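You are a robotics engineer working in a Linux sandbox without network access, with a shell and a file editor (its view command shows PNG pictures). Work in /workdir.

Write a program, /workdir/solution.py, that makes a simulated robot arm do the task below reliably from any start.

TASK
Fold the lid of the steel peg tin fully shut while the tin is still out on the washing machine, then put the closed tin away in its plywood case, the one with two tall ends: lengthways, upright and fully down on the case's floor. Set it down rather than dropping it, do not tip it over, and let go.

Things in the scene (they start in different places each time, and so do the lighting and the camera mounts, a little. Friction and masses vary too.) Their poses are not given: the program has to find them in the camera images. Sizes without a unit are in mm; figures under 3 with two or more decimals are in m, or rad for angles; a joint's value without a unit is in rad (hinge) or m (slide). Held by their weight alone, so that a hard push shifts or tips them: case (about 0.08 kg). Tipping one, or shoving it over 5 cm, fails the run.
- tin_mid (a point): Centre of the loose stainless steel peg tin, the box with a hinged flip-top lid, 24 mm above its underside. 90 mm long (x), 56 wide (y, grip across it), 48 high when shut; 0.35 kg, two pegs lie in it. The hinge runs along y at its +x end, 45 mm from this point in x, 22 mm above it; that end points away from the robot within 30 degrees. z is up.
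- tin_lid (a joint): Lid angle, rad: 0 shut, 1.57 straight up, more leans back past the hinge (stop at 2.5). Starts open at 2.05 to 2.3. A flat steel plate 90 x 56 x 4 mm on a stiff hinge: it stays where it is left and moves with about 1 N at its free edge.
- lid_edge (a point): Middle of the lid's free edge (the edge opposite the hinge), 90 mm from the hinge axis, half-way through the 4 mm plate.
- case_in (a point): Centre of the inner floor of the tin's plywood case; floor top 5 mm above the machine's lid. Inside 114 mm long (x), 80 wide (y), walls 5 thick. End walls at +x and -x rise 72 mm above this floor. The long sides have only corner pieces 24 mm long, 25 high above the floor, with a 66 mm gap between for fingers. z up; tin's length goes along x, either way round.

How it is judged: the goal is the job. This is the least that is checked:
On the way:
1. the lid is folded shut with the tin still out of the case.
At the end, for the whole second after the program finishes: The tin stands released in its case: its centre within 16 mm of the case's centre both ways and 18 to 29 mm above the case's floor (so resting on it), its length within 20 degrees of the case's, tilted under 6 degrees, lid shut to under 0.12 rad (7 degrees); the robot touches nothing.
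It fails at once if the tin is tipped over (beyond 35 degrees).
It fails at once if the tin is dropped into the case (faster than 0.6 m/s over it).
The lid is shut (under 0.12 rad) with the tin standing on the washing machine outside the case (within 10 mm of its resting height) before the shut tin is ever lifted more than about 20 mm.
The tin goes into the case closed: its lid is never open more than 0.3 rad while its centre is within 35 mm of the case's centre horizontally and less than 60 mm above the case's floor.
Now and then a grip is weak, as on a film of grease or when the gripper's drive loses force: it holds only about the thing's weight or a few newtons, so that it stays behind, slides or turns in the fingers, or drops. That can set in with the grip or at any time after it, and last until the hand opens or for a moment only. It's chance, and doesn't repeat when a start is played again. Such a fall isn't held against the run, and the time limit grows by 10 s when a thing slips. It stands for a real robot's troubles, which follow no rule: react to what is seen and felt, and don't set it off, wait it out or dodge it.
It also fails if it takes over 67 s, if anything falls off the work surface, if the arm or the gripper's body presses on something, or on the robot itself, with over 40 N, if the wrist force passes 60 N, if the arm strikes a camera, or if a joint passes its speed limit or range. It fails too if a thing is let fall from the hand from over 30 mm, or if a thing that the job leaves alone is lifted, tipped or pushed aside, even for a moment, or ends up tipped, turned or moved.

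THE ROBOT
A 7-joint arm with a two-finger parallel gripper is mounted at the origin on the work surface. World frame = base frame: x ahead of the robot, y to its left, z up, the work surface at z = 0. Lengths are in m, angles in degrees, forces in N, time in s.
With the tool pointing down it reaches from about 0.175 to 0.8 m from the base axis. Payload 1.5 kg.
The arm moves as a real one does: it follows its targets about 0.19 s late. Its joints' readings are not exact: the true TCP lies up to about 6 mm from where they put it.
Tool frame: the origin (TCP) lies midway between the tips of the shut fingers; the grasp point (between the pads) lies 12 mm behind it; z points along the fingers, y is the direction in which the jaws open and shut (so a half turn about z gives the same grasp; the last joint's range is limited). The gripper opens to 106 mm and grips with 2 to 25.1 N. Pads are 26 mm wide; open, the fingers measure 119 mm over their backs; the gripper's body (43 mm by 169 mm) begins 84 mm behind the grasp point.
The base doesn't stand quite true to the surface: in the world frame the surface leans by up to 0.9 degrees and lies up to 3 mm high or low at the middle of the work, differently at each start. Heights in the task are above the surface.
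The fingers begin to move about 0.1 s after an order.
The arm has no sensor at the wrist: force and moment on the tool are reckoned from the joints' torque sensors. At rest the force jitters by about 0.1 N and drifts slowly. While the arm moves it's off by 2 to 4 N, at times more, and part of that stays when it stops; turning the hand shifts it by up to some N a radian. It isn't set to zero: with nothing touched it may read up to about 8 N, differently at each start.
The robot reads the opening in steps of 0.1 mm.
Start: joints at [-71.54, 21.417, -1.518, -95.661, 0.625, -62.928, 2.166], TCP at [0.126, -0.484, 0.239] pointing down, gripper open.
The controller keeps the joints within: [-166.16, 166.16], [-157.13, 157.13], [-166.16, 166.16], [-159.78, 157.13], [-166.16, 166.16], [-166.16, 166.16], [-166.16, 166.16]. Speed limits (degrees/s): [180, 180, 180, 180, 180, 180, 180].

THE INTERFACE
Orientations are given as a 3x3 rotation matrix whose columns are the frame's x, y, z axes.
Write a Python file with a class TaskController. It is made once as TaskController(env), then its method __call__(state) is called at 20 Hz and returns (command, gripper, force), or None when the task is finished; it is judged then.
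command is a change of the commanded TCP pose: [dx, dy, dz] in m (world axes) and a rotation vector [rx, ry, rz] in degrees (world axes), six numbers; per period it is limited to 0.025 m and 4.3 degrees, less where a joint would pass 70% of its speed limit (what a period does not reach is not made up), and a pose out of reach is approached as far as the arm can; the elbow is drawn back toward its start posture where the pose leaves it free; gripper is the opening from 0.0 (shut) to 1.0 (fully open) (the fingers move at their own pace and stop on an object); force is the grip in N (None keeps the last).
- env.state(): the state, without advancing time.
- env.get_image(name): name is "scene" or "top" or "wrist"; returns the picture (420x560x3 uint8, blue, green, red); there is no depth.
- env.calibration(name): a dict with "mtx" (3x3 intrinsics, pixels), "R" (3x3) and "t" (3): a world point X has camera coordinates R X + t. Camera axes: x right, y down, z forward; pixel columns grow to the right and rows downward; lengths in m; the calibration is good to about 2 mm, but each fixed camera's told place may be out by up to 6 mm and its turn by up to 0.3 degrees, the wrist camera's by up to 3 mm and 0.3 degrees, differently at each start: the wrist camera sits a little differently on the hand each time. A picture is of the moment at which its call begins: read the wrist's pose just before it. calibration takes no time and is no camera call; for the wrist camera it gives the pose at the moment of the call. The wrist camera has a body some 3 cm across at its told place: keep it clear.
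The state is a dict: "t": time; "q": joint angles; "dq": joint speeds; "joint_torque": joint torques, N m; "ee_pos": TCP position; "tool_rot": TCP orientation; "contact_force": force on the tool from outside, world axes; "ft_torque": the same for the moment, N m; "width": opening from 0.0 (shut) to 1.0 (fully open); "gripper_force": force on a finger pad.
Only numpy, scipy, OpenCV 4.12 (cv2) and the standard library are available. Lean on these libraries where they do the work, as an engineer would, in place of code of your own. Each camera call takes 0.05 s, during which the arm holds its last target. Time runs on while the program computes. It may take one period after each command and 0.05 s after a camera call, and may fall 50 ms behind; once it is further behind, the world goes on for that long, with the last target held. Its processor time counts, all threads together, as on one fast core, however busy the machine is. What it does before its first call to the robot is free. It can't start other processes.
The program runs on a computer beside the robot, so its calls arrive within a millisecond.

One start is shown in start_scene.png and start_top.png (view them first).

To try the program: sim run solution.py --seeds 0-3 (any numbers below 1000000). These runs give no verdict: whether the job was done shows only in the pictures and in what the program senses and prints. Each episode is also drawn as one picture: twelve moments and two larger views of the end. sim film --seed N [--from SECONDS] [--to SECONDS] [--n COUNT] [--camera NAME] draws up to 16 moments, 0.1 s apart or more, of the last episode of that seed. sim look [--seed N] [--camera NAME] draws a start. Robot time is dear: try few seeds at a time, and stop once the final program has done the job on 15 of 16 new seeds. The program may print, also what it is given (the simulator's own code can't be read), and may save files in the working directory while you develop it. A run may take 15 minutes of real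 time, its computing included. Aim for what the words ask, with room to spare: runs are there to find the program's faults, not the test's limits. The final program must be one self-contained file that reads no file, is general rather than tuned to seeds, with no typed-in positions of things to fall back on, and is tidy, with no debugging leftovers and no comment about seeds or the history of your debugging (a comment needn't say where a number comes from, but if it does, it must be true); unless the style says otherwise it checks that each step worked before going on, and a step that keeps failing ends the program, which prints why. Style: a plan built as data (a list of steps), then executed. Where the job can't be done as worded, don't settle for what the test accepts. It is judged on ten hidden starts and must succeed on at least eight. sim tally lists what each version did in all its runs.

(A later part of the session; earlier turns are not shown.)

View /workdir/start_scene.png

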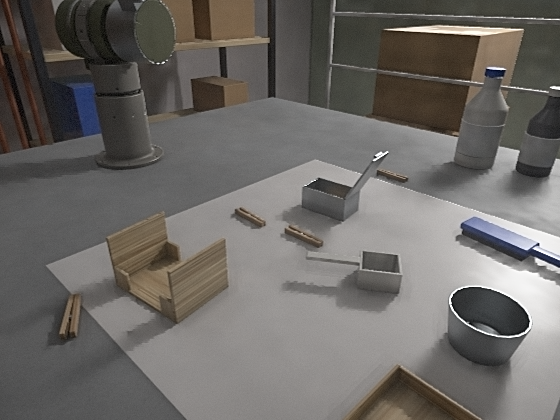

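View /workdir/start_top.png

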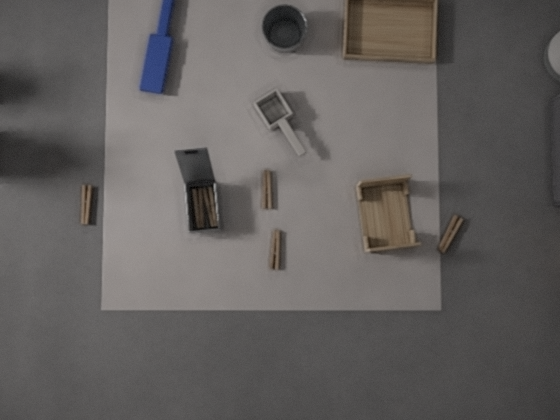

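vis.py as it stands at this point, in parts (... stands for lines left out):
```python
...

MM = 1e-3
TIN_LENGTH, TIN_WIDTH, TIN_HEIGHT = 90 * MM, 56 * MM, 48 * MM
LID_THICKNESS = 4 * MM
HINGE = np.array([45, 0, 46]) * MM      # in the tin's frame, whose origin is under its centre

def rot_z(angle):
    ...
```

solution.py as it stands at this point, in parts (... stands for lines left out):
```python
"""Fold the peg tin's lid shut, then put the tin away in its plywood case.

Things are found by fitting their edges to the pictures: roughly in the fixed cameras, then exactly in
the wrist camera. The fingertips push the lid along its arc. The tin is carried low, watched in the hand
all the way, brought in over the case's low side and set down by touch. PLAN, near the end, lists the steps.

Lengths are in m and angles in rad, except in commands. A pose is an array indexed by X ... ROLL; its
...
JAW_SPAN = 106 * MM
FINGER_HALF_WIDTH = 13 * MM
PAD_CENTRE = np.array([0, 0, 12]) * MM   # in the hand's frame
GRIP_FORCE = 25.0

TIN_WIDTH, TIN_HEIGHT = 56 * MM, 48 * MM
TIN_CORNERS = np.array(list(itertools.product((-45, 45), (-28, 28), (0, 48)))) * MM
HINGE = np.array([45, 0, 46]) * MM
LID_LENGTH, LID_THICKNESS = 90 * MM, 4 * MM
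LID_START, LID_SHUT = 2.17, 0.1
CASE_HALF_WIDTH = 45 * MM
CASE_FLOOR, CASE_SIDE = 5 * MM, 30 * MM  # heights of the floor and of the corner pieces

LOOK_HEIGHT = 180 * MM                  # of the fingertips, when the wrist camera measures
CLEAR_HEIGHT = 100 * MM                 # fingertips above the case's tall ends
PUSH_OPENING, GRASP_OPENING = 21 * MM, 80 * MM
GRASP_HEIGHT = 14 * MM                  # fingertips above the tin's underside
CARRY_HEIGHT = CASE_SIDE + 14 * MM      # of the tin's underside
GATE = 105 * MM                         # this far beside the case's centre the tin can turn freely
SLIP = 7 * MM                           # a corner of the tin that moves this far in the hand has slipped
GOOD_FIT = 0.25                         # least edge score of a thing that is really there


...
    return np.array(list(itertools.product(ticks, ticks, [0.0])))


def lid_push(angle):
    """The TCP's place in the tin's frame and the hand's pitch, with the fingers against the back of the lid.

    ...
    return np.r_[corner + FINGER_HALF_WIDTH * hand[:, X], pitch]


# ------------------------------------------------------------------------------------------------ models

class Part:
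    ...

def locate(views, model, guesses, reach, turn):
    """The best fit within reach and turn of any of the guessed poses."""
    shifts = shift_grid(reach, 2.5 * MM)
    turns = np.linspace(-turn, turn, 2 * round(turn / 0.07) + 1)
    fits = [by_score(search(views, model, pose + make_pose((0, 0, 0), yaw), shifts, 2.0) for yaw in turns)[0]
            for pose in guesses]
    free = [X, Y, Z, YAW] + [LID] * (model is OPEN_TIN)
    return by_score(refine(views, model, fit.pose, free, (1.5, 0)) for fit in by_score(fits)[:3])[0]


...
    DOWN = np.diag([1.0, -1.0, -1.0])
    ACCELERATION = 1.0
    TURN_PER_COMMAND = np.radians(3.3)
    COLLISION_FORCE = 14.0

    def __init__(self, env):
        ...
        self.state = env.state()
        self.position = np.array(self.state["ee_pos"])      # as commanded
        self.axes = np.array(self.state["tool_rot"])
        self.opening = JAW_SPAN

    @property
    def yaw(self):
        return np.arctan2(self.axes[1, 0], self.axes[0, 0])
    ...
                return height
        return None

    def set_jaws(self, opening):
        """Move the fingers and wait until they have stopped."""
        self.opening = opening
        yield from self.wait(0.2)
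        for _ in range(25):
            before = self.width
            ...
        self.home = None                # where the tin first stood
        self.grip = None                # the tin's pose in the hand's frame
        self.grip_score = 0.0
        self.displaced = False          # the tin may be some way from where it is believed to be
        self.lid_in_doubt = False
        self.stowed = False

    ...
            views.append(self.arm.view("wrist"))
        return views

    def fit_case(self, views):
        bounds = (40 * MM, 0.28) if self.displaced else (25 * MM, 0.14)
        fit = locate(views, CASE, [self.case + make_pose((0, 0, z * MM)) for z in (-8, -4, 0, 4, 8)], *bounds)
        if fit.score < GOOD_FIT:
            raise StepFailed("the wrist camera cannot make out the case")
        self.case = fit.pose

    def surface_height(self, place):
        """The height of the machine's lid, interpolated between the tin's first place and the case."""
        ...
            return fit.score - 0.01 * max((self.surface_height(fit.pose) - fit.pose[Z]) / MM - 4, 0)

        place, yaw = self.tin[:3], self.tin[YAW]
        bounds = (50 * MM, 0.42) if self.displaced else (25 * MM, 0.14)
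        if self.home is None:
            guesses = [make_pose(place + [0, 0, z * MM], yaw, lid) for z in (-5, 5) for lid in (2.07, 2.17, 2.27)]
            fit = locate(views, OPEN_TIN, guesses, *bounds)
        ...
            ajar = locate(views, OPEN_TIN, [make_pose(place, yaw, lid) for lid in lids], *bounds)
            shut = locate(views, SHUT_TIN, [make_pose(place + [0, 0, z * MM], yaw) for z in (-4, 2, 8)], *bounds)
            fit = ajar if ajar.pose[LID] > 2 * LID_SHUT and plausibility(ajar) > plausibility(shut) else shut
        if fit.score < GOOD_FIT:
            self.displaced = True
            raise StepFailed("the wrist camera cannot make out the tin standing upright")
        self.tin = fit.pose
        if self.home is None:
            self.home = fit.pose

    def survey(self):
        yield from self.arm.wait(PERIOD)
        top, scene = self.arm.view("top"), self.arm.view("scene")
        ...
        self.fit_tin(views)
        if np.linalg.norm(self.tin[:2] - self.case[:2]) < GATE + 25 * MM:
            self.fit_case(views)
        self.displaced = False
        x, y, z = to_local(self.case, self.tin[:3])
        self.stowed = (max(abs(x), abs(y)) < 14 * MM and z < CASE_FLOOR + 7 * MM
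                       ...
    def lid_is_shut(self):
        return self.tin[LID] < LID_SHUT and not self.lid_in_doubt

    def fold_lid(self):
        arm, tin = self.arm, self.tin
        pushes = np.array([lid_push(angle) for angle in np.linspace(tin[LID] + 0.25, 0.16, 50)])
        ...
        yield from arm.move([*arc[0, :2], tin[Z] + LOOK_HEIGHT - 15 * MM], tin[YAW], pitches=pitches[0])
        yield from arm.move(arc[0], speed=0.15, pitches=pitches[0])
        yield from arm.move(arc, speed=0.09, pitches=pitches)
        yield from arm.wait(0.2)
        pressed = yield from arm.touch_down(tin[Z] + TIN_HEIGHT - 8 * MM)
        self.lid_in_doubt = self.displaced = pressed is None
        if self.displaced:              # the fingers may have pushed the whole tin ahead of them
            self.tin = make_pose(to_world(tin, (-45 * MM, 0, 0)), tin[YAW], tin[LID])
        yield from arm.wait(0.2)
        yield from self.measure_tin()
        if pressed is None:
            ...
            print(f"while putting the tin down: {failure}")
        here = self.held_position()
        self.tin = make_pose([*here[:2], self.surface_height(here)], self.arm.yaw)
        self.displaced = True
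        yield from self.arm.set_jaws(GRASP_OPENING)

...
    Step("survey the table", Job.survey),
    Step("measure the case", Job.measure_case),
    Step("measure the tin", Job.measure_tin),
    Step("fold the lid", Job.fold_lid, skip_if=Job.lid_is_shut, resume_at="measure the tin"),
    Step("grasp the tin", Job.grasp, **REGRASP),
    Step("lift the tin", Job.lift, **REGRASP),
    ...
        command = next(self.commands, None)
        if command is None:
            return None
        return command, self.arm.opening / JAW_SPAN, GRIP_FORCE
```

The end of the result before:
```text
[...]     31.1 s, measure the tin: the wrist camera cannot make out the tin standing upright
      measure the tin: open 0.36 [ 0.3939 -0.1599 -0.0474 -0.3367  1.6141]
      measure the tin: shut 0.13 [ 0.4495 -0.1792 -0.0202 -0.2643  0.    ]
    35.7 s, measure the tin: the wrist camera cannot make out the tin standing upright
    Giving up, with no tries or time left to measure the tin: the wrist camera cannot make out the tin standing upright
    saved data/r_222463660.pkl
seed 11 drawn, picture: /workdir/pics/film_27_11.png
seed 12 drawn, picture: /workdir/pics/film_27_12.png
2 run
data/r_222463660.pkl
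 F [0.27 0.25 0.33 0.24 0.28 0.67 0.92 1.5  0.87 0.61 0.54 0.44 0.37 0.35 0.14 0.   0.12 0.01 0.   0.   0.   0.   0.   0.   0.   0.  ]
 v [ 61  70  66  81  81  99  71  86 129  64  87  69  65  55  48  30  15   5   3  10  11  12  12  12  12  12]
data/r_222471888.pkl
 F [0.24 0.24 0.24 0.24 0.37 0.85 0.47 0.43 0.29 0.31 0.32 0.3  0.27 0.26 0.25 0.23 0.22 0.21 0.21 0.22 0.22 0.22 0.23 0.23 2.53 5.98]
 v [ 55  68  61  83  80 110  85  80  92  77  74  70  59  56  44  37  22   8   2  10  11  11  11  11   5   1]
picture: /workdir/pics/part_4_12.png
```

View /workdir/pics/part_4_12.png

```bash
cd /workdir; cat > t11.py <<'E'
import pickle,sys,numpy as np,solution as V
from scipy.spatial.transform import Rotation
np.set_printoptions(precision=1,suppress=True,linewidth=220)
r=pickle.load(open(sys.argv[1],'rb'));tin=V.make_pose(eval(sys.argv[2]),float(sys.argv[3]))
for st,c,tag in r['log'][::2]:
    if tag=='fold the lid' and float(sys.argv[4])<st['t']<float(sys.argv[5]):
        e=Rotation.from_matrix(st['tool_rot']@V.Arm.DOWN).as_euler('ZYX',degrees=True)
        print(f"{st['t']:.2f}",V.to_local(tin,st['ee_pos'])*1e3,e,f"{st['gripper_force']:.2f}",st['contact_force'],st['dq'])
E
python3 t11.py data/r_222463660.pkl "(.4952,-.1933,.0041)" -.3162 12.3 16.5
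```

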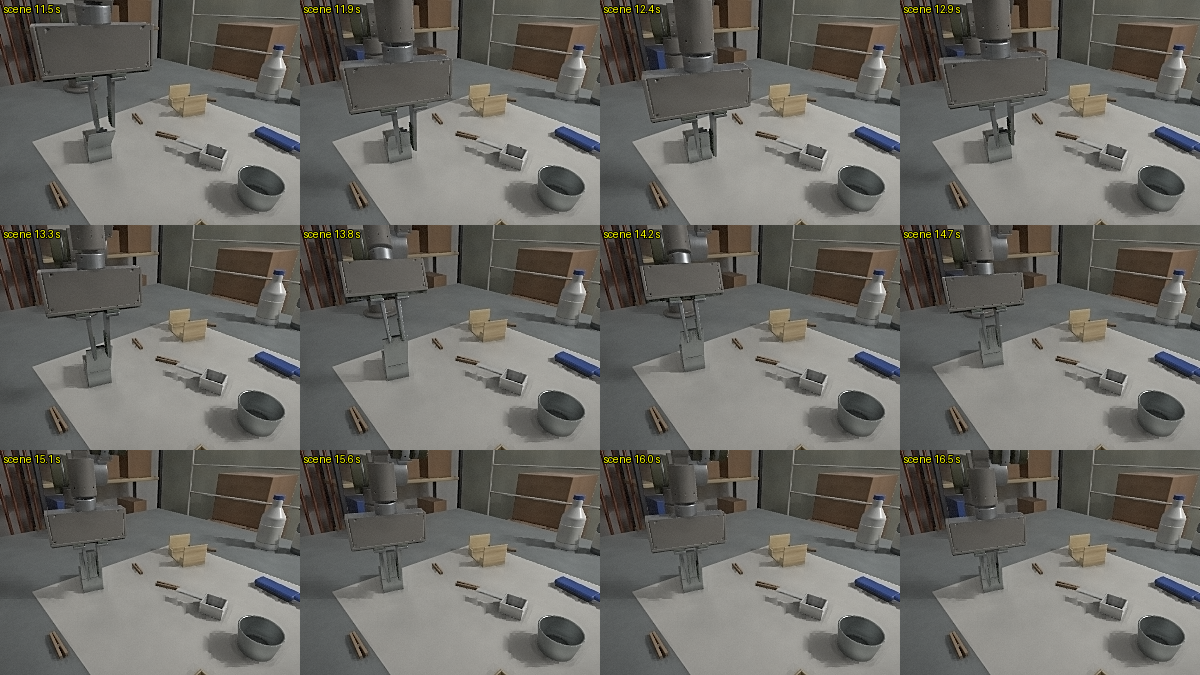

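```text
12.38 [127.8  -0.9  83.1] [-18.2   0.1  -0. ] 0.00 [ 2.1  1.5 -1.8] [ 0.2 -2.3 -0.4 -2.1 -0.   0.1  0. ]
12.47 [126.9  -1.1  85.8] [-18.2  -0.   -0.1] 0.00 [ 2.2  1.7 -1.5] [ 0.2 -3.9 -0.6 -2.6  1.1 -0.  -0.5]
12.57 [124.8  -1.   88.8] [-18.2  -0.   -0. ] 0.00 [ 1.6  2.  -1.5] [ 0.3 -4.7 -0.6 -3.9  1.1 -0.9 -0.5]
12.68 [122.1  -0.9  92.2] [-18.2  -0.   -0. ] 0.00 [ 1.6  2.9 -1.8] [ 0.4 -5.4 -0.9 -4.7  1.3 -0.6 -0.8]
12.78 [118.8  -0.9  96. ] [-18.2  -0.   -0. ] 0.00 [ 1.6  2.7 -1.3] [ 0.4 -6.4 -1.2 -5.8  1.5 -0.5 -0.9]
12.88 [114.8  -0.9 100.1] [-18.2  -0.   -0. ] 0.00 [ 1.8  3.  -1.3] [ 0.5 -7.1 -1.4 -6.9  1.6 -0.  -0.9]
12.97 [110.5  -0.8 104.4] [-18.2  -0.1  -0. ] 0.25 [ 2.6  2.6 -1.6] [ 0.7 -7.6 -1.6 -8.2  1.8  0.8 -1.2]
13.07 [104.9  -0.8 108.7] [-18.2  -0.   -0. ] 0.25 [ 2.   2.4 -1.9] [ 0.8 -8.4 -1.8 -9.4  1.9  1.3 -1.1]
13.18 [ 99.6  -0.8 112.8] [-18.2  -0.2  -0. ] 0.24 [ 2.7  2.7 -1.3] [  1.3 -11.   -3.2 -16.6   3.1  15.1  -2.3]
13.28 [ 93.9  -0.8 116.2] [-18.2  -2.1   0. ] 0.24 [ 2.3  2.8 -1.3] [  4.8 -24.5  -9.4 -42.3   7.5  48.9  -5.1]
13.38 [ 87.7  -0.4 121.2] [-18.1  -6.2   0. ] 0.24 [ 2.9  1.7 -1.3] [  7.1 -31.2 -12.4 -58.2  10.3  75.5  -8.1]
13.47 [ 80.5  -0.  125.2] [-18.1 -11.4   0.1] 0.25 [ 2.   1.5 -1. ] [  7.6 -30.8 -12.1 -65.2  12.7  90.2 -10.9]
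13.57 [ 72.9   0.4 128.2] [-18.  -17.2   0.1] 0.34 [ 2.8  0.9 -0.2] [  5.6 -27.6  -8.5 -67.1  15.5  99.5 -14.6]
13.68 [ 64.3   0.8 130.2] [-18.  -23.    0.2] 0.67 [2.7 1.5 0.1] [  1.  -21.4  -2.3 -59.3  15.7  87.2 -15.2]
13.78 [ 54.1   0.1 130.8] [-18.1 -26.5   0.2] 0.71 [2.3 2.4 0.8] [ -0.1 -11.7  -0.2 -34.4   9.8  46.6 -10.2]
13.88 [ 46.9   0.  131.1] [-18.1 -28.3   0. ] 1.25 [3.3 2.3 3.2] [ -0.3  -6.9  -0.1 -20.2   6.4  25.8  -6.8]
13.97 [ 40.  -1. 130.] [-18.1 -29.   -0. ] 1.50 [4.3 1.1 4.1] [ -1.   -4.1   0.9 -16.2   5.4  15.4  -6. ]
14.07 [ 30.1  -0.8 125.1] [-18.1 -28.4  -0. ] 1.22 [3.2 1.7 3.4] [  1.8   1.8  -2.4  -3.3   1.3 -14.3  -0.7]
14.18 [ 19.2  -0.6 118.1] [-18.2 -25.7   0.1] 0.42 [1.1 1.1 1.6] [  4.9   5.6  -6.3  10.5  -2.7 -36.2   3.9]
14.28 [ 12.8  -0.6 112.6] [-18.2 -22.7   0.1] 0.61 [2.9 2.  1.2] [  4.3   7.9  -5.2  18.6  -5.3 -40.3   5.6]
14.38 [  8.3  -0.4 107.7] [-18.2 -19.5   0.1] 0.71 [3.2 1.7 1.8] [  2.5  10.3  -3.2  18.5  -5.3 -41.8   5.8]
14.47 [  2.3  -0.3 101.3] [-18.2 -16.2   0.1] 0.43 [2.4 1.1 1.3] [  1.   11.6  -1.   18.1  -5.2 -39.4   5.4]
14.57 [-2.1 -0.3 95.2] [-18.2 -13.    0.1] 0.44 [ 2.3  1.9 -0.1] [ -0.1  12.3   0.2  18.3  -4.7 -35.5   5. ]
14.68 [-5.7 -0.5 89.4] [-18.2 -10.2   0.1] 0.41 [ 3.1  2.3 -0. ] [ -0.3  12.5   0.5  17.   -4.4 -32.5   4.2]
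14.78 [-8.9 -0.4 83.7] [-18.2  -7.5   0. ] 0.36 [3.2 1.5 0.3] [ -1.2  12.5   1.9  16.4  -4.1 -29.    3.8]
14.88 [-11.3  -0.3  78.4] [-18.2  -5.1   0. ] 0.35 [2.5 1.7 0.8] [ -1.5  11.9   2.2  14.9  -3.5 -25.5   3.5]
14.97 [-13.2  -0.3  73.5] [-18.2  -3.    0. ] 0.28 [2.5 1.3 0.4] [ -1.5  10.9   2.2  13.3  -2.9 -22.3   2.9]
15.07 [-14.8  -0.2  68.9] [-18.2  -1.3   0. ] 0.09 [ 2.2  1.  -0.5] [ -1.2   8.3   1.6   7.9  -2.1 -12.4   1.8]
15.18 [-15.7  -0.4  65.4] [-18.2  -0.4   0. ] 0.00 [ 1.3  1.8 -1.3] [-0.5  4.5  0.6  2.7 -0.9 -3.1  0.7]
15.28 [-16.   -0.6  62.9] [-18.2  -0.1   0. ] 0.00 [ 1.1  1.2 -1. ] [-0.3  2.4  0.3  0.5 -0.3 -0.   0.2]
15.38 [-16.2  -0.7  61.4] [-18.2   0.   -0. ] 0.06 [ 1.6  1.3 -0.9] [-0.1  1.2 -0.1 -0.1 -0.1  0.9 -0. ]
15.47 [-16.2  -0.7  60.5] [-18.2   0.   -0. ] 0.01 [ 2.   1.7 -1. ] [ 0.1  0.5  0.1 -0.2 -0.1  0.5  0.1]
15.57 [-16.1  -0.8  60.2] [-18.2   0.   -0. ] 0.00 [ 1.8  1.9 -0.9] [ 0.   0.2  0.  -0.  -0.1  0.4  0. ]
15.68 [-15.9  -0.8  59.9] [-18.2   0.   -0. ] 0.00 [ 1.5  2.3 -0.5] [ 0.1  0.6  0.  -0.   0.1  1.  -0. ]
15.78 [-15.7  -0.8  59.1] [-18.2  -0.   -0. ] 0.00 [ 1.3  2.2 -0.9] [-0.1  1.  -0.   0.   0.1  1.3 -0. ]
15.88 [-15.4  -0.8  58.1] [-18.2  -0.   -0. ] 0.00 [ 1.1  1.7 -1.4] [-0.1  1.2 -0.   0.1  0.1  1.4 -0. ]
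15.97 [-15.   -0.8  57. ] [-18.2  -0.1  -0. ] 0.00 [ 0.7  2.  -1.2] [ 0.1  1.1  0.   0.  -0.   1.5 -0. ]
16.07 [-14.8  -0.9  55.9] [-18.2  -0.1  -0. ] 0.00 [ 0.8  2.1 -1. ] [ 0.   1.1 -0.  -0.7 -0.   1.5 -0.1]
16.18 [-15.3  -0.9  54.5] [-18.1  -0.   -0. ] 0.00 [ 0.8  1.7 -0.4] [-0.1  1.3  0.  -0.6 -0.   1.6 -0.2]
16.27 [-15.5  -0.9  53.2] [-18.1  -0.   -0. ] 0.00 [ 1.5  1.7 -0.2] [ 0.   1.1  0.1 -0.4  0.2  1.6 -0.1]
16.38 [-15.6  -0.8  52. ] [-18.1  -0.   -0. ] 0.00 [ 1.7  1.5 -0. ] [ 0.1  1.1  0.1 -0.5  0.1  1.5 -0.1]
16.48 [-15.7  -0.8  50.7] [-18.2  -0.   -0. ] 0.00 [ 1.5  1.9 -0.4] [-0.   1.2 -0.1 -0.4  0.2  1.6 -0.2]
```

```bash
cd /workdir; cat > kin.py <<'E'
import pickle,glob,numpy as np,solution as V,itertools
from scipy.optimize import least_squares
np.set_printoptions(precision=3,suppress=True,linewidth=200)
S=[]
for f in glob.glob('data/r_*')+glob.glob('old/r_22211*'):
    S+=[x[0] for x in pickle.load(open(f,'rb'))['log'][::25]]
def fk(q,p,sg):
    q=np.radians(q)*sg;R=np.eye(3);P=np.zeros(3)
    for i,ax in enumerate((2,1,2,1,2,1,2)):
        P=P+R@[p[4+i],0,[0,p[0],0,p[1],0,p[2],0][i]]
        R=R@V.rotation(ax,q[i])
    return P+R@[0,0,p[3]],R
best=[]
for s2,s4,s6,s3,s5 in itertools.product((1,-1),repeat=5):
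    sg=np.array([1,s2,s3,s4,s5,s6,1])
    best.append((sum(np.linalg.norm(fk(s['q'],np.zeros(11),sg)[1][:,2]-s['tool_rot'][:,2]) for s in S[::5]),sg))
e,sg=min(best,key=lambda b:b[0]);print(e,sg)
r=least_squares(lambda p:np.concatenate([fk(s['q'],p,sg)[0]-s['ee_pos'] for s in S]+[1e-3*p[4:]]),np.r_[.3,.4,.4,.3,np.zeros(7)]);print(r.x,np.abs(r.fun).max())
for st,c,tag in pickle.load(open('data/r_222463660.pkl','rb'))['log']:
    if 12.3<st['t']<14.2 and round(st['t']*20)%6==0: print(st['ee_pos'],st['q'].round(0))
E
python3 kin.py
```

```text
1.1936433659744722e-15 [ 1  1  1 -1  1 -1  1]
[ 0.31   0.45   0.38   0.305 -0.006 -0.051  0.08  -0.075 -0.176  0.191 -0.066] 0.03339362102945387
[ 0.617 -0.234  0.087] [-21.  47.   5. -76.  -4. -57.   2.]
[ 0.614 -0.233  0.093] [-21.  46.   5. -77.  -4. -57.   2.]
[ 0.612 -0.233  0.095] [-21.  46.   5. -77.  -4. -57.   2.]
[ 0.604 -0.23   0.104] [-21.  44.   5. -79.  -4. -58.   2.]
[ 0.602 -0.229  0.106] [-21.  44.   4. -79.  -4. -58.   2.]
[ 0.59  -0.225  0.117] [-21.  42.   4. -81.  -3. -57.   2.]
[ 0.587 -0.224  0.118] [-21.  41.   4. -82.  -3. -56.   2.]
[ 0.572 -0.218  0.129] [-19.  34.   1. -96.  -1. -39.  -0.]
[ 0.568 -0.217  0.131] [-19.  32.   0. -99.   0. -35.  -1.]
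[ 0.547 -0.21   0.135] [ -18.   27.   -1. -113.    4.  -13.   -4.]
[ 0.543 -0.209  0.135] [ -18.   26.   -1. -115.    4.  -11.   -5.]
[ 0.524 -0.203  0.129] [ -19.   25.   -1. -119.    5.   -8.   -6.]
[ 0.518 -0.202  0.126] [ -18.   25.   -1. -119.    5.   -9.   -6.]
```

```bash
cd /workdir; python3 - <<'E'
s=open('solution.py').read()
def rep(a,b):
    global s
    assert s.count(a)==1,a
    s=s.replace(a,b)
rep(s[s.index("def lid_push"):s.index("# ------------------------------------------------------------------------------------------------ models")],'''def lid_pinch(angle):
    """The TCP's place in the tin's frame and the hand's pitch, for a hand that turns with the lid it holds."""
    pitch = angle - 1.87                # shares the turn between the two sides of pointing straight down
    pads = HINGE + rotation(Y, angle) @ [-PINCH_RADIUS, 0, 0]
    return np.r_[pads - rotation(Y, pitch) @ PAD_CENTRE, pitch]


def lid_push(angle):
    """The TCP's place in the tin's frame, for upright fingers whose tips touch the back of the lid."""
    return HINGE + rotation(Y, angle) @ [-PUSH_RADIUS, 0, LID_THICKNESS / 2] + [FINGER_HALF_WIDTH, 0, 0]


''')
rep("PUSH_OPENING, GRASP","PINCH_RADIUS, PUSH_RADIUS = 74 * MM, 78 * MM    # from the hinge to where the fingers act on the lid\nPUSH_OPENING, GRASP")
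rep("GRIP_FORCE = 25.0","PINCH_FORCE, GRIP_FORCE = 10.0, 25.0")
rep("LID_LENGTH, LID_THICKNESS = 90 * MM, 4 * MM\nLID_START, LID_SHUT = 2.17, 0.1","LID_THICKNESS = 4 * MM\nLID_START, LID_SWUNG, LID_SHUT = 2.17, 1.3, 0.1")
rep("GOOD_FIT = 0.25 ","SEARCH_BOUNDS = ((25 * MM, 0.14), (50 * MM, 0.42), (100 * MM, 0.42))    # reach and turn, as doubt grows\nGOOD_FIT = 0.3  ")
rep("COLLISION_FORCE = 14.0","COLLISION_FORCE = 18.0")
rep("        self.opening = JAW_SPAN\n\n","        self.opening, self.force = JAW_SPAN, GRIP_FORCE\n\n")
rep('''    def set_jaws(self, opening):
        """Move the fingers and wait until they have stopped."""
        self.opening = opening
''','''    def set_jaws(self, opening, force=GRIP_FORCE):
        """Move the fingers and wait until they have stopped."""
        self.opening, self.force = opening, force
''')
rep("JAW_SPAN, GRIP_FORCE\n","JAW_SPAN, GRIP_FORCE\n") if False else None
rep("return command, self.arm.opening / JAW_SPAN, GRIP_FORCE","return command, self.arm.opening / JAW_SPAN, self.arm.force")
rep('''    shifts = shift_grid(reach, 2.5 * MM)
''','''    step = max(2.5 * MM, reach / 16)
    shifts, blur = shift_grid(reach, step), round(0.8 * step / MM)
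''')
rep("yaw), shifts, 2.0) for","yaw), shifts, blur) for")
rep("free, (1.5, 0)) for fit","free, (0.75 * blur, 0)) for fit")
rep("        self.displaced = False          # the tin may be some way from where it is believed to be\n","        self.doubt = 0                  # about where things are: an index into SEARCH_BOUNDS\n")
rep('''        bounds = (40 * MM, 0.28) if self.displaced else (25 * MM, 0.14)
        fit = locate(views, CASE, [self.case + make_pose((0, 0, z * MM)) for z in (-8, -4, 0, 4, 8)], *bounds)
        if fit.score < GOOD_FIT:
            raise StepFailed("the wrist camera cannot make out the case")
        self.case = fit.pose
''','''        guesses = [self.case + make_pose((0, 0, z * MM)) for z in (-8, -4, 0, 4, 8)]
        self.case = self.accept(locate(views, CASE, guesses, *SEARCH_BOUNDS[self.doubt]), "the case")
''')
rep('''    def fit_case(self''','''    def accept(self, fit, what):
        if fit.score < GOOD_FIT or abs(fit.pose[Z]) > 45 * MM:
            self.doubt = min(self.doubt + 1, len(SEARCH_BOUNDS) - 1)
            raise StepFailed(f"the wrist camera cannot make out {what}")
        return fit.pose

    def fit_case(self''')
rep("        bounds = (50 * MM, 0.42) if self.displaced else (25 * MM, 0.14)\n","        bounds = SEARCH_BOUNDS[self.doubt]\n")
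rep(s[s.index("        if fit.score < GOOD_FIT:\n            self.displaced"):s.index("    def survey")],'''        self.tin = self.accept(fit, "the tin standing upright")
        if self.home is None:
            self.home = self.tin

''')
rep("        self.displaced = False\n        x, y, z","        self.doubt = 0\n        x, y, z")
rep("        self.displaced = True\n        yield from self.arm.set_jaws","        self.doubt = 1\n        yield from self.arm.set_jaws")
rep(s[s.index("    def fold_lid"):s.index("        yield from arm.wait(0.2)\n        yield from self.measure_tin()")],'''    def lid_is_past_upright(self):
        return self.tin[LID] < LID_SWUNG + 0.2

    def swing_lid(self):
        """Turn the lid past upright by its side edges. A push would, on a slick surface, slide the tin instead."""
        arm, tin = self.arm, self.tin
        pinches = np.array([lid_pinch(angle) for angle in np.linspace(tin[LID], LID_SWUNG, 30)])
        arc, pitches = to_world(tin, pinches[:, :3]), pinches[:, 3]
        arc[:, Z] += np.linspace(0, 2 * MM, len(arc))       # rather ease the hinge up than press it down
        up_the_fingers = orientation(make_pose(arc[0], tin[YAW], pitch=pitches[0]))[:, Z]
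        arm.opening = GRASP_OPENING
        yield from arm.move(arc[0] + 60 * MM * up_the_fingers, tin[YAW], pitches=pitches[0])
        yield from arm.move(arc[0], speed=0.15, pitches=pitches[0])
        yield from arm.settle()
        yield from arm.set_jaws(0.0, PINCH_FORCE)
        if not self.holding():
            raise StepFailed(f"the fingers closed to {arm.width / MM:.0f} mm, which is not the lid's width")
        yield from arm.move(arc[1:], speed=0.045, pitches=pitches[1:])
        yield from arm.wait(0.2)
        yield from arm.touch_down(arm.position[Z] - 6 * MM, force=3.0)
        yield from self.leave_lid()
        yield from self.measure_tin()
        if not self.lid_is_past_upright():
            raise StepFailed(f"the lid is still open by {self.tin[LID]:.2f} rad")

    def leave_lid(self):
        yield from self.arm.set_jaws(GRASP_OPENING)
        yield from self.arm.move(self.arm.position - 55 * MM * self.arm.axes[:, Z], pitches=self.arm.pitch)

    def press_lid(self):
        """Push the lid down along its arc and press it home."""
        arm, tin = self.arm, self.tin
        arc = to_world(tin, [lid_push(angle) for angle in np.linspace(tin[LID] + 0.25, 0.16, 30)])
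        arm.opening = PUSH_OPENING
        yield from arm.move([*arc[0, :2], tin[Z] + LOOK_HEIGHT - 20 * MM], tin[YAW])
        yield from arm.move(arc[0], speed=0.15)
        yield from arm.move(arc, speed=0.1)
        yield from arm.wait(0.2)
        pressed = yield from arm.touch_down(tin[Z] + TIN_HEIGHT - 8 * MM)
        self.lid_in_doubt = pressed is None
''')
rep('''    @property
    def width''','''    @property
    def pitch(self):
        return -np.arcsin(self.axes[2, 0])

    @property
    def width''')
rep('''    Step("fold the lid", Job.fold_lid, skip_if''','''    Step("swing the lid", Job.swing_lid, skip_if=Job.lid_is_past_upright, recovery=Job.leave_lid,
         resume_at="measure the tin"),
    Step("press the lid shut", Job.press_lid, skip_if''')
rep('''The fingertips push the lid along its arc. The tin is carried low, watched in the hand
all the way, brought in over the case's low side and set down by touch. PLAN, near the end, lists the steps.''','''The lid is swung past upright in a pinch, then pushed home with the fingertips. The tin is
carried low, watched in the hand all the way, brought in over the case's low side and set down by touch.
PLAN, near the end, lists the steps.''')
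open('solution.py','w').write(s)
E
mv data/r_* old/; cat solution.py wrap.py > dev.py; sim run dev.py --seeds 11-12; sim film --seed 12 --from 10 --to 25 --n 16 --camera scene
```

```text
seed 11: ran (40.12 s, 3.57 s of it while the program computed)
  peaks (forces smoothed over 0.04 s; joint_speed as a share of its limit): {'wrist_N': 11.8, 'joint_speed': 0.47}
  printed:
      measure the case: case 0.56 [ 0.4739 -0.1372 -0.0022 -0.3635  2.17  ]
      measure the tin: open 0.59 [ 0.4636  0.1612 -0.0045 -0.4616  2.1697]
      t=13.0 touch 4.6
      swing the lid: open 0.52 [ 0.4585  0.1598 -0.0062 -0.459   1.3464]
      swing the lid: shut 0.42 [ 0.4622  0.1558 -0.0049 -0.4476  0.    ]
      t=21.4 touch 12.2
      press the lid shut: open 0.60 [ 0.4551  0.1618 -0.0102 -0.4634  0.0236]
      press the lid shut: shut 0.62 [ 0.4563  0.1619 -0.0043 -0.4574  0.    ]
      grip 0.50 [-0.002  -0.0013 -0.0157 -0.0042  0.015 ]
      t=34.6 touch 11.6
      check the result: open 0.59 [ 0.4707 -0.136  -0.0133 -0.3786  0.6701]
      check the result: shut 0.68 [ 0.4739 -0.1376  0.0004 -0.3678  0.    ]
      check the result: case 0.58 [ 0.4735 -0.1375 -0.0023 -0.3657  2.17  ]
    The shut tin stands in its case.
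    saved data/r_222656056.pkl
seed 12: ran (42.79 s, 3.44 s of it while the program computed)
  peaks (forces smoothed over 0.04 s; joint_speed as a share of its limit): {'wrist_N': 9.93, 'joint_speed': 0.53}
  printed:
      measure the case: case 0.51 [ 0.4753  0.1995  0.001  -0.3785  2.17  ]
      measure the tin: open 0.64 [ 0.4951 -0.1933  0.0039 -0.3147  2.2221]
      t=15.1 touch 9.1
      swing the lid: open 0.52 [ 0.4936 -0.1935  0.0021 -0.3158  1.336 ]
      swing the lid: shut 0.43 [ 0.493  -0.1944 -0.0042 -0.3153  0.    ]
      t=23.4 touch 10.3
      press the lid shut: open 0.54 [ 0.4941 -0.1936  0.0031 -0.3242  0.009 ]
      press the lid shut: shut 0.61 [ 0.4938 -0.1935  0.0033 -0.3186  0.    ]
      grip 0.55 [-0.0001  0.0001 -0.0129 -0.0001 -0.0099]
      t=37.1 touch 11.3
      check the result: open 0.58 [ 0.4813  0.1976  0.0066 -0.3861  0.178 ]
      check the result: shut 0.68 [ 0.4758  0.1997  0.0057 -0.3794  0.    ]
      check the result: case 0.49 [ 0.4751  0.199   0.0014 -0.3817  2.17  ]
    The shut tin stands in its case.
    saved data/r_222646679.pkl
seed 11 drawn, picture: /workdir/pics/film_29_11.png
seed 12 drawn, picture: /workdir/pics/film_29_12.png
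2 run
picture: /workdir/pics/part_5_12.png
```

View /workdir/pics/part_5_12.png

```bash
cd /workdir; sed -i "s/tag=='fold the lid'/tag=='swing the lid'/; s/st\['dq'\])/st['dq'],round(st['width']*106,1),st['q'][[3,5]])/; s/\[::2\]/[::3]/" t11.py; python3 t11.py data/r_222646679.pkl "(.4952,-.1933,.0041)" -.3162 10 17.5; python3 t11.py data/r_222656056.pkl "(.4636,.1612,-.0045)" -.4616 9.5 15.5
```

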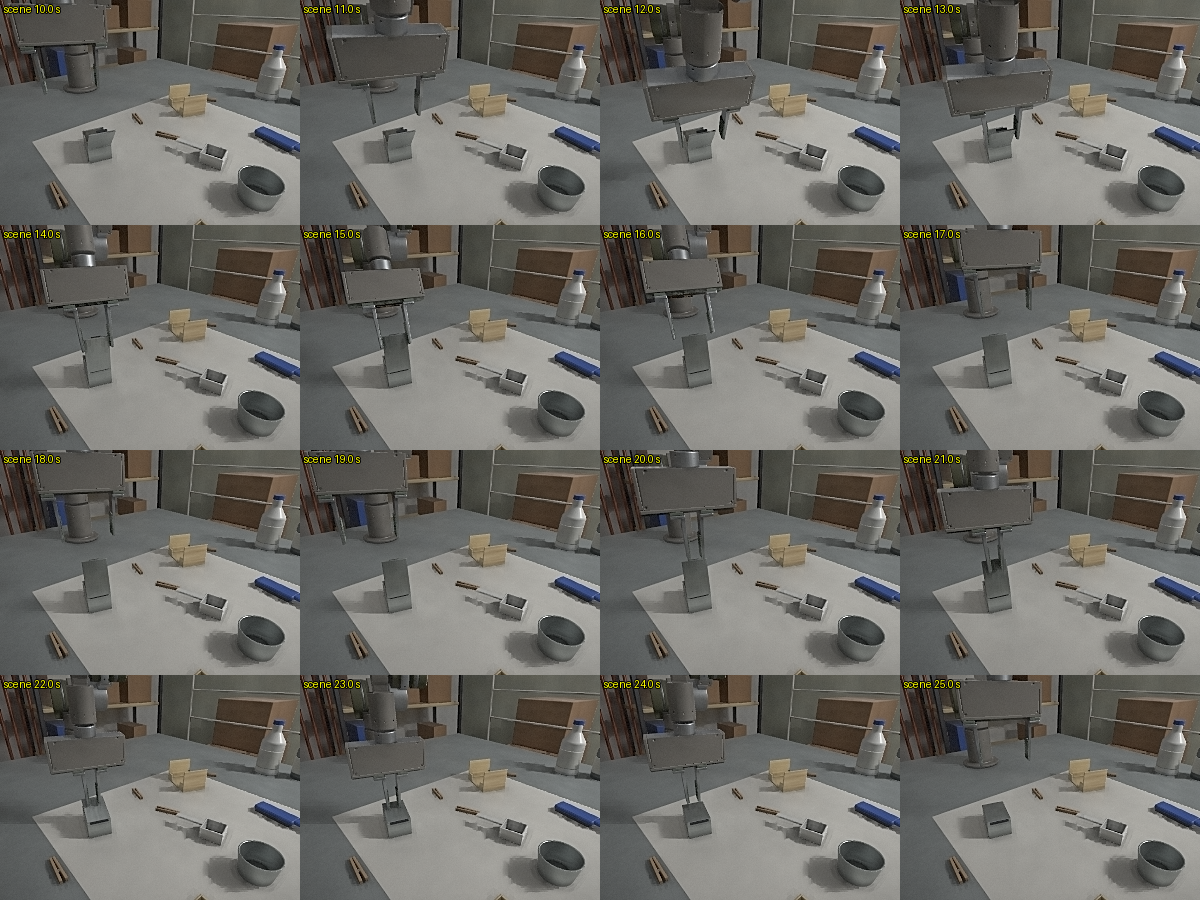

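```text
10.22 [-16.3 -38.2 175.9] [-18.3   0.   -0. ] 0.00 [ 2.   1.5 -0.7] [ 0.   0.1 -0.1 -0.  -0.1 -0.1 -0. ] 106.0 [-97.4 -55.8]
10.37 [-15.2 -38.3 176. ] [-18.4   0.3   0. ] 0.00 [ 1.1  1.4 -0.4] [ -0.4   6.7   1.3  11.1  -1.6 -10.8   3.7] 92.2 [-96.9 -56.4]
10.52 [ -3.2 -35.2 173.8] [-18.4   2.3  -0. ] 0.00 [ 0.4  1.7 -0.4] [ -0.   23.1   8.3  35.4  -5.8 -31.9   9.7] 80.6 [-93.4 -59.5]
10.67 [ 20.1 -28.2 168.5] [-18.3   6.   -0. ] 0.00 [ 1.3  2.1 -0.3] [  0.1  36.4  13.7  56.7  -9.1 -50.1  13.3] 80.0 [-86.4 -65.7]
10.82 [ 49.3 -18.4 161.4] [-18.1  10.7   0. ] 0.00 [ 1.3  0.7 -0. ] [ -0.8  42.7  17.   69.2 -11.5 -59.7  13.4] 80.0 [-76.8 -74.1]
10.97 [ 77.3  -9.5 153.8] [-18.   15.3   0.1] 0.00 [ 1.2  1.6 -1.1] [ -0.1  40.5  17.3  67.6 -12.  -56.3  10.6] 80.0 [-66.4 -83. ]
11.12 [ 97.   -3.  147.1] [-17.9  18.7   0.1] 0.00 [ 2.   2.6 -1. ] [ -0.1  25.3  11.2  42.4  -8.1 -34.3   5.6] 80.0 [-57.7 -90. ]
11.27 [103.6  -1.4 143.6] [-18.1  20.    0.1] 0.00 [ 1.5  1.  -1.3] [ 0.1  4.4  1.7  5.6 -2.1 -4.5  1.6] 80.0 [-54.3 -92.8]
11.42 [103.   -1.4 138.4] [-18.1  20.   -0. ] 0.00 [2.  0.8 0.6] [  0.3  -0.2  -2.1 -12.8  -0.4  13.   -0. ] 80.0 [-54.9 -92.1]
11.57 [ 96.5  -1.1 122.2] [-18.1  20.1  -0. ] 0.00 [2.2 2.8 0.6] [  0.7   0.7  -3.4 -17.7   1.9  18.6  -0. ] 80.0 [-57.5 -89.5]
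11.72 [ 90.2  -1.  105.6] [-18.1  20.2  -0. ] 0.00 [ 1.4  2.6 -0.1] [  0.5   1.5  -2.7 -13.8   1.6  14.8  -0.1] 80.0 [-59.9 -86.9]
11.87 [86.5 -0.9 96.2] [-18.1  20.2  -0. ] 0.00 [1.9 2.4 0.2] [ 0.2  0.2 -0.8 -4.   0.3  5.1 -0. ] 80.0 [-61.3 -85.5]
12.02 [86.2 -0.8 94.3] [-18.1  20.1  -0. ] 0.00 [2.2 2.5 0.4] [ 0.  0.  0. -1.  0.  1. -0.] 80.0 [-61.6 -85.1]
12.17 [85.9 -0.8 93.8] [-18.1  20.1  -0. ] 0.00 [2.2 2.5 0.3] [-0.1 -0.   0.1 -0.1  0.1  0.3 -0.2] 80.0 [-61.7 -85. ]
12.32 [85.7 -0.8 93.6] [-18.1  20.2  -0. ] 0.00 [2.1 2.3 0.1] [-0.   0.1 -0.  -0.2 -0.1 -0.1  0. ] 66.2 [-61.7 -85. ]
12.47 [85.7 -0.8 93.6] [-18.1  20.2  -0. ] 10.00 [2.  2.4 0.4] [-0.1 -0.1 -0.1 -0.1 -0.1  0.2  0.3] 55.8 [-61.7 -85. ]
12.62 [85.7 -0.8 93.6] [-18.1  20.2  -0.1] 10.00 [2.  1.9 0.6] [ 0.1 -0.2  0.2 -0.3 -0.2  0.3  0.2] 55.8 [-61.7 -85. ]
12.77 [85.7 -0.6 93.2] [-18.   19.8  -0.1] 10.00 [2.8 2.  3.7] [ 0.3 -5.1 -1.5 -9.2  0.9 10.5 -0.1] 55.8 [-62.3 -84.3]
12.92 [83.7 -0.3 93.3] [-18.1  18.3  -0. ] 10.00 [2.6 2.  1.2] [  1.4 -12.7  -5.1 -22.    3.7  24.1  -1.4] 55.8 [-64.6 -81.7]
13.07 [81.1 -0.1 95.6] [-18.1  15.3  -0. ] 10.00 [2.4 2.4 0.5] [  2.2 -19.3  -7.7 -32.1   5.4  37.8  -2.8] 55.8 [-68.7 -77. ]
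13.22 [77.6 -0.1 98.8] [-18.1  11.1  -0. ] 10.00 [1.6 2.  0.6] [  3.4 -23.2  -9.3 -39.7   6.4  48.3  -3.8] 55.8 [-74.1 -70.6]
13.37 [ 73.1   0.  102.1] [-18.    6.1  -0. ] 10.01 [2.2 2.  1. ] [  4.6 -25.  -10.3 -44.2   7.1  56.   -4.8] 55.8 [-80.4 -62.7]
13.52 [ 67.7   0.1 105.4] [-18.    0.4  -0. ] 10.01 [1.7 2.  2. ] [  5.4 -24.5 -10.4 -46.    7.6  61.4  -5.8] 55.8 [-87.2 -53.9]
13.67 [ 61.8   0.2 108.2] [-18.   -5.6  -0. ] 10.01 [2.1 1.3 2.5] [  5.7 -22.1  -9.7 -45.8   7.9  64.8  -6.8] 55.8 [-94.1 -44.4]
13.82 [ 55.8   0.3 110.3] [-17.9 -11.7  -0. ] 10.01 [2.3 2.7 3.7] [  5.2 -18.4  -8.  -43.6   9.1  65.4  -8.3] 55.8 [-100.8  -34.7]
13.97 [ 49.9   0.5 111.7] [-17.9 -17.5   0. ] 10.01 [2.4 1.4 4.8] [  3.  -14.1  -4.5 -39.3  10.3  62.3 -10. ] 55.8 [-107.1  -25.1]
14.12 [ 44.4   0.6 112.4] [-17.9 -22.8   0. ] 10.01 [2.1 2.2 5.5] [ -0.2  -9.6  -0.1 -33.8  10.9  56.4 -10.9] 55.8 [-112.6  -16.1]
14.27 [ 39.5   0.6 112.6] [-17.9 -27.2   0. ] 10.01 [1.6 2.6 4.9] [ -4.3  -6.2   5.5 -27.2   9.2  46.6 -10.3] 55.8 [-117.2   -8.2]
14.42 [ 35.8   0.6 112.5] [-18.  -30.5  -0. ] 10.01 [1.2 3.  5.7] [ -5.7  -3.2   6.8 -18.5   5.9  32.3  -6.9] 55.8 [-120.6   -2.3]
14.57 [ 33.6   0.6 112.3] [-18.  -32.2  -0. ] 10.00 [1.3 2.8 5.1] [-2.9 -1.1  3.5 -7.4  3.2 13.2 -3.7] 55.8 [-122.6    1.2]
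14.72 [ 33.1   0.6 112.3] [-18.  -32.8  -0. ] 10.00 [1.7 3.  4.4] [-0.8 -0.3  0.9 -1.4  2.   2.8 -2.3] 55.8 [-123.1    2.2]
14.87 [ 33.1   0.4 112.2] [-18.  -33.   -0.1] 10.01 [1.5 3.  5. ] [-0.5  0.2  0.5 -0.5  1.7  2.  -2. ] 55.8 [-123.3    2.5]
15.02 [ 34.4  -0.1 112.2] [-17.9 -33.3  -0.1] 10.01 [0.5 2.5 8.1] [-0.5  0.9  0.4  0.2  1.6  2.6 -1.8] 55.8 [-123.3    2.9]
15.17 [ 34.4  -0.3 112. ] [-17.9 -33.3  -0.1] 25.01 [2.9 0.9 3.1] [-0.4 -2.1  0.3 -0.9  1.2 -6.5 -3.6] 55.6 [-123.3    2.9]
15.32 [ 31.2   0.1 111.9] [-18.1 -32.7   0. ] 0.00 [ 2.3  0.5 -0.4] [ 0.2 -1.1 -0.6  1.   1.2 -0.7 -1.4] 76.3 [-123.3    2.1]
15.47 [ 30.4   0.  111.5] [-18.1 -32.6   0. ] 0.00 [ 2.1  1.8 -0.9] [ 0.1 -0.3 -0.1  1.1  1.3  0.  -1.4] 79.8 [-123.2    2. ]
15.62 [ 30.9   0.  111.8] [-18.1 -32.6   0. ] 0.00 [ 1.8  2.  -0.8] [ 0.  -0.2  0.   0.2  1.2  0.1 -1.3] 80.0 [-123.2    1.9]
15.77 [ 30.1   0.1 112.4] [-18.1 -32.5   0. ] 0.00 [ 1.3  2.  -1.5] [ 0.4 -4.4 -1.  -0.3  1.4 -4.1 -1.1] 80.0 [-123.2    1.7]
15.92 [ 25.3   0.  122.3] [-18.1 -32.6   0. ] 0.00 [ 1.3  1.7 -2.1] [  2.  -15.   -3.1  -4.8   1.4 -10.9  -0.8] 80.0 [-123.5    0.6]
16.07 [ 15.6  -0.1 137.9] [-18.1 -32.7  -0. ] 0.00 [ 1.8  1.6 -1.1] [  3.6 -18.1  -4.7  -4.3   1.1 -13.4  -0.6] 80.0 [-124.2   -1.2]
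16.22 [  6.9   0.  152. ] [-18.1 -32.8  -0. ] 0.00 [2.5 1.8 0.1] [  3.  -11.4  -3.8  -2.1   1.1  -9.2  -0.9] 80.0 [-124.7   -3. ]
16.37 [ -0.2   0.6 155.7] [-18.3 -31.6   0.1] 0.00 [ 2.1  1.4 -0.5] [ 14.8   1.  -15.3  11.8  -2.7 -30.6   7.6] 93.8 [-124.4   -5.3]
16.52 [ -2.2   6.5 159.6] [-18.2 -27.4   0.3] 0.00 [ 1.3  1.4 -0.7] [ 23.2   7.8 -19.2  38.3 -14.7 -73.4  22.6] 105.4 [-120.4  -13.1]
16.67 [ -4.   17.5 164.3] [-18.1 -19.7   0.4] 0.00 [ 2.1  2.  -0. ] [ 10.3  14.1  -2.2  51.5 -14.6 -95.1  22.6] 106.0 [-113.5  -26.1]
16.82 [ -6.5  27.7 170.2] [-18.  -10.8   0.3] 0.00 [ 1.9  1.3 -0.1] [ -0.2  18.5   8.   49.2  -9.  -86.5  15.3] 106.0 [-105.7  -40.1]
16.97 [ -8.8  37.3 174.6] [-17.9  -3.8   0.2] 0.00 [ 2.2  1.8 -0.2] [ -2.   13.3   7.4  29.5  -4.2 -50.    7.8] 106.0 [-99.6 -50.7]
17.12 [-10.8  40.2 176.9] [-18.   -0.8   0.1] 0.00 [ 1.7  1.4 -1.4] [ -1.    2.9   2.3   7.4  -1.6 -14.1   2.6] 106.0 [-97.1 -55.1]
17.27 [-11.2  40.3 178.5] [-18.   -0.1   0. ] 0.00 [ 1.5  1.3 -2.2] [-0.9  0.1  1.2  2.  -0.8 -3.3  0.9] 106.0 [-96.4 -56.2]
17.42 [-10.9  40.2 179.2] [-18.   0.   0.] 0.00 [ 1.3  1.5 -2.2] [-0.7  0.   0.9  0.4 -0.5 -0.6  0.5] 106.0 [-96.3 -56.5]
9.52 [ 98.2   1.7 142.5] [-26.4  17.    0.2] 0.00 [ 0.7  1.3 -1.1] [ 0.7  3.8 -0.5 -8.8  0.5 11.4 -1.3] 80.0 [-79.5 -73.5]
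9.67 [ 91.9   1.7 125.1] [-26.4  17.2   0.1] 0.00 [ 1.1  1.8 -0.6] [  2.8   5.7  -1.7 -11.6   1.1  16.8  -1.1] 80.0 [-81.1 -71.2]
9.82 [ 86.5   1.1 107.7] [-26.4  17.3   0. ] 0.00 [ 0.8  1.7 -1.6] [ 2.1  4.9 -1.4 -8.6  0.9 13.1 -0.7] 80.0 [-82.7 -68.9]
9.97 [83.5  0.9 98.3] [-26.4  17.3   0. ] 0.00 [-1.   1.1 -1.1] [ 0.7  1.3 -0.8 -2.4  0.3  4.5 -0.4] 80.0 [-83.5 -67.6]
10.12 [83.5  0.9 96.5] [-26.4  17.2   0.1] 0.00 [-0.6  1.7 -0.7] [ 0.2  0.1 -0.3 -0.6  0.2  0.8 -0.2] 80.0 [-83.7 -67.3]
10.27 [83.3  0.8 96.1] [-26.4  17.2   0.1] 0.00 [-0.2  1.5 -0.4] [ 0.2  0.2 -0.2 -0.   0.2  0.2 -0.2] 80.0 [-83.7 -67.2]
10.42 [83.2  0.8 95.8] [-26.4  17.2   0.1] 0.00 [-0.3  1.8 -0.6] [ 0.2 -0.  -0.2  0.1  0.2 -0.  -0.1] 66.2 [-83.7 -67.2]
10.57 [83.2  0.6 95.8] [-26.4  17.2   0. ] 10.00 [-0.   1.9 -0.5] [ 0.2 -0.  -0.1 -0.1 -0.2  0.2  0.1] 55.8 [-83.7 -67.2]
10.72 [83.2  0.6 95.8] [-26.4  17.2   0. ] 10.00 [0.1 1.7 0.1] [ 0.3 -0.  -0.3  0.1  0.2  0.2 -0. ] 55.8 [-83.7 -67.2]
10.87 [83.6  0.5 95.5] [-26.5  16.7   0.1] 10.00 [1.1 1.3 2.4] [ 3.1 -3.7 -3.3 -6.3 -0.4  8.9  2.3] 55.8 [-84.1 -66.6]
11.02 [81.2  0.1 96. ] [-26.5  15.1   0.1] 10.00 [1.3 0.3 1. ] [  9.5  -9.7  -6.9 -14.6  -3.5  19.1   4.6] 55.8 [-85.7 -64.6]
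11.17 [78.4  0.3 98.2] [-26.5  12.    0. ] 10.00 [ 1.3  0.8 -0.2] [ 15.9 -13.4 -11.4 -21.5  -6.   29.4   8.8] 55.8 [-88.4 -60.9]
11.32 [ 74.4   0.5 100.9] [-26.5   7.7   0. ] 10.00 [2.1 0.3 0.1] [ 22.7 -15.2 -16.  -26.7  -9.9  37.5  15. ] 55.8 [-92.1 -55.9]
11.47 [ 69.2   0.8 103.6] [-26.6   2.5   0. ] 10.00 [ 1.6  0.6 -1. ] [ 30.8 -14.3 -21.4 -29.5 -14.8  43.2  23.2] 55.8 [-96.3 -49.8]
11.62 [ 63.2   1.  106. ] [-26.6  -3.2  -0. ] 10.00 [ 1.6  2.  -0.9] [ 39.9 -10.2 -28.5 -29.8 -20.6  46.2  32.7] 55.8 [-100.8  -43.1]
11.77 [ 56.7   1.2 107.9] [-26.7  -9.2  -0. ] 10.00 [-0.1  2.  -0. ] [ 49.8  -3.  -37.6 -27.5 -25.3  46.4  41.5] 55.8 [-105.1  -36.1]
11.92 [ 49.5   0.8 109. ] [-26.7 -15.   -0. ] 10.00 [-0.5  2.2 -1.3] [ 57.8   6.5 -47.3 -23.7 -25.   43.4  46.1] 55.8 [-109.   -29.3]
12.07 [ 43.5   1.  109.4] [-26.7 -20.4   0.1] 10.00 [-1.2  2.7  0.9] [ 59.4  17.1 -51.6 -17.3 -17.2  39.5  42.2] 55.8 [-112.1  -23. ]
12.22 [ 38.    1.3 109.1] [-26.6 -25.1   0.1] 10.00 [-2.   1.3  2.9] [ 51.5  23.2 -45.9 -12.1  -5.4  32.2  31.9] 55.8 [-114.2  -17.6]
12.37 [ 33.5   1.8 108.5] [-26.4 -28.9   0.1] 10.00 [-1.4  1.2  1.9] [ 36.4  22.  -32.2  -7.6   2.2  22.6  18.4] 55.8 [-115.7  -13.4]
12.52 [ 30.4   2.3 108. ] [-26.3 -31.2   0.1] 10.00 [-1.7  2.2 -0.3] [ 18.3  12.6 -15.8  -3.5   5.3  11.    6.9] 55.8 [-116.6  -10.9]
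12.67 [ 29.5   2.3 107.9] [-26.3 -32.2   0.1] 10.00 [-2.1  2.8 -2.8] [ 4.4  3.7 -4.7 -0.8  4.4  2.9  0. ] 55.8 [-116.9   -9.9]
12.82 [ 30.5   0.6 108.1] [-26.5 -32.4   0.1] 10.00 [-1.8  2.7 -3. ] [ 0.5  1.9 -2.2 -0.2  3.7  1.2 -2.7] 55.8 [-116.9   -9.7]
12.97 [ 31.7   0.1 107.8] [-26.6 -32.6   0.1] 10.00 [-3.2  3.7  0.9] [ 0.3  1.8 -1.7  0.4  3.7  1.8 -2.6] 55.8 [-116.9   -9.4]
13.12 [ 32.4  -0.1 107.7] [-26.6 -32.7   0.2] 25.00 [-3.1  4.5  3.4] [ 0.5 -0.3 -0.1 -0.1  3.6 -0.2 -3.2] 55.6 [-116.8   -9.2]
13.27 [ 31.3  -1.1 106.7] [-26.4 -32.6  -0.1] 0.00 [-2.4  2.9 -1.4] [ 0.5 -0.2 -0.5  1.   2.8 -0.2 -2.8] 76.3 [-116.8   -9.4]
13.42 [ 31.2  -0.6 106.9] [-26.4 -32.6  -0.1] 0.00 [-2.6  3.1 -1.9] [ 0.4  0.3 -0.8  0.7  2.9 -0.4 -2.7] 79.8 [-116.7   -9.5]
13.57 [ 31.3  -0.3 107.1] [-26.4 -32.6  -0. ] 0.00 [-2.7  3.1 -1.9] [ 0.3  0.2 -0.5  0.5  2.8 -0.3 -2.6] 80.0 [-116.6   -9.5]
13.72 [ 30.5  -0.9 108. ] [-26.4 -32.6  -0.2] 0.00 [-2.1  2.6 -2.5] [ 4.1 -2.2 -1.9 -0.1  2.6 -5.3 -1.9] 80.0 [-116.6   -9.8]
13.87 [ 24.9  -0.6 117.3] [-26.4 -32.6  -0.2] 0.00 [-3.1  3.1 -2.8] [ 12.7 -11.2  -6.7  -0.4   1.4 -13.7  -0.3] 80.0 [-116.6  -11.2]
14.02 [ 15.1   0.1 132.9] [-26.4 -32.6  -0. ] 0.00 [-2.2  3.3 -1. ] [ 16.1 -13.1  -8.1  -0.2   0.  -16.9   1.2] 80.0 [-116.6  -13.6]
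14.17 [  6.    0.5 146.8] [-26.5 -32.6   0.1] 0.00 [-2.6  2.4 -0.5] [ 10.6  -8.3  -5.3   0.5  -0.6 -11.2   1.9] 80.0 [-116.5  -15.8]
14.32 [  1.2  -0.7 151.8] [-26.2 -31.9  -0.2] 0.00 [-2.5  3.7 -1. ] [-14.7 -18.   15.4   2.5  -0.7 -17.7 -12.6] 93.8 [-116.4  -17.5]
14.47 [ -1.4  -7.3 154.4] [-26.2 -27.4  -0.5] 0.00 [-3.   3.2 -0.5] [-59.  -42.7  49.6  10.2  10.  -43.8 -43.2] 105.4 [-115.4  -22.1]
14.62 [ -3.1 -19.1 160.3] [-26.7 -19.6  -0.6] 0.00 [-1.3  3.5 -1. ] [-83.7 -36.7  62.4  19.7  32.3 -62.2 -67.6] 106.0 [-113.2  -30.2]
14.77 [ -4.6 -31.2 169. ] [-27.1 -10.9  -0.6] 0.00 [-0.   2.2 -0.3] [-71.  -14.4  44.9  23.8  36.8 -61.7 -61.8] 106.0 [-109.8  -39.8]
14.92 [ -6.2 -39.9 175.9] [-27.1  -4.   -0.4] 0.00 [-0.2  2.5 -0.4] [-38.8  -2.2  22.1  15.4  20.4 -37.1 -32.7] 106.0 [-106.7  -47.5]
15.07 [ -8.  -42.8 178.9] [-26.9  -1.   -0.2] 0.00 [-0.1  1.9 -1.3] [-10.9  -1.    8.5   3.4   4.6 -10.4  -8. ] 106.0 [-105.4  -50.8]
15.22 [-10.1 -41.2 179.4] [-26.6  -0.2  -0.1] 0.00 [-0.2  1.9 -1.1] [-3.3 -0.7  4.8  0.3 -0.  -1.9 -0.7] 106.0 [-105.2  -51.5]
15.37 [-10.8 -40.1 179.5] [-26.4   0.   -0. ] 0.00 [-0.1  1.6 -0.8] [-2.5 -0.6  3.1  0.2 -1.7 -0.2  1.1] 106.0 [-105.2  -51.7]
```

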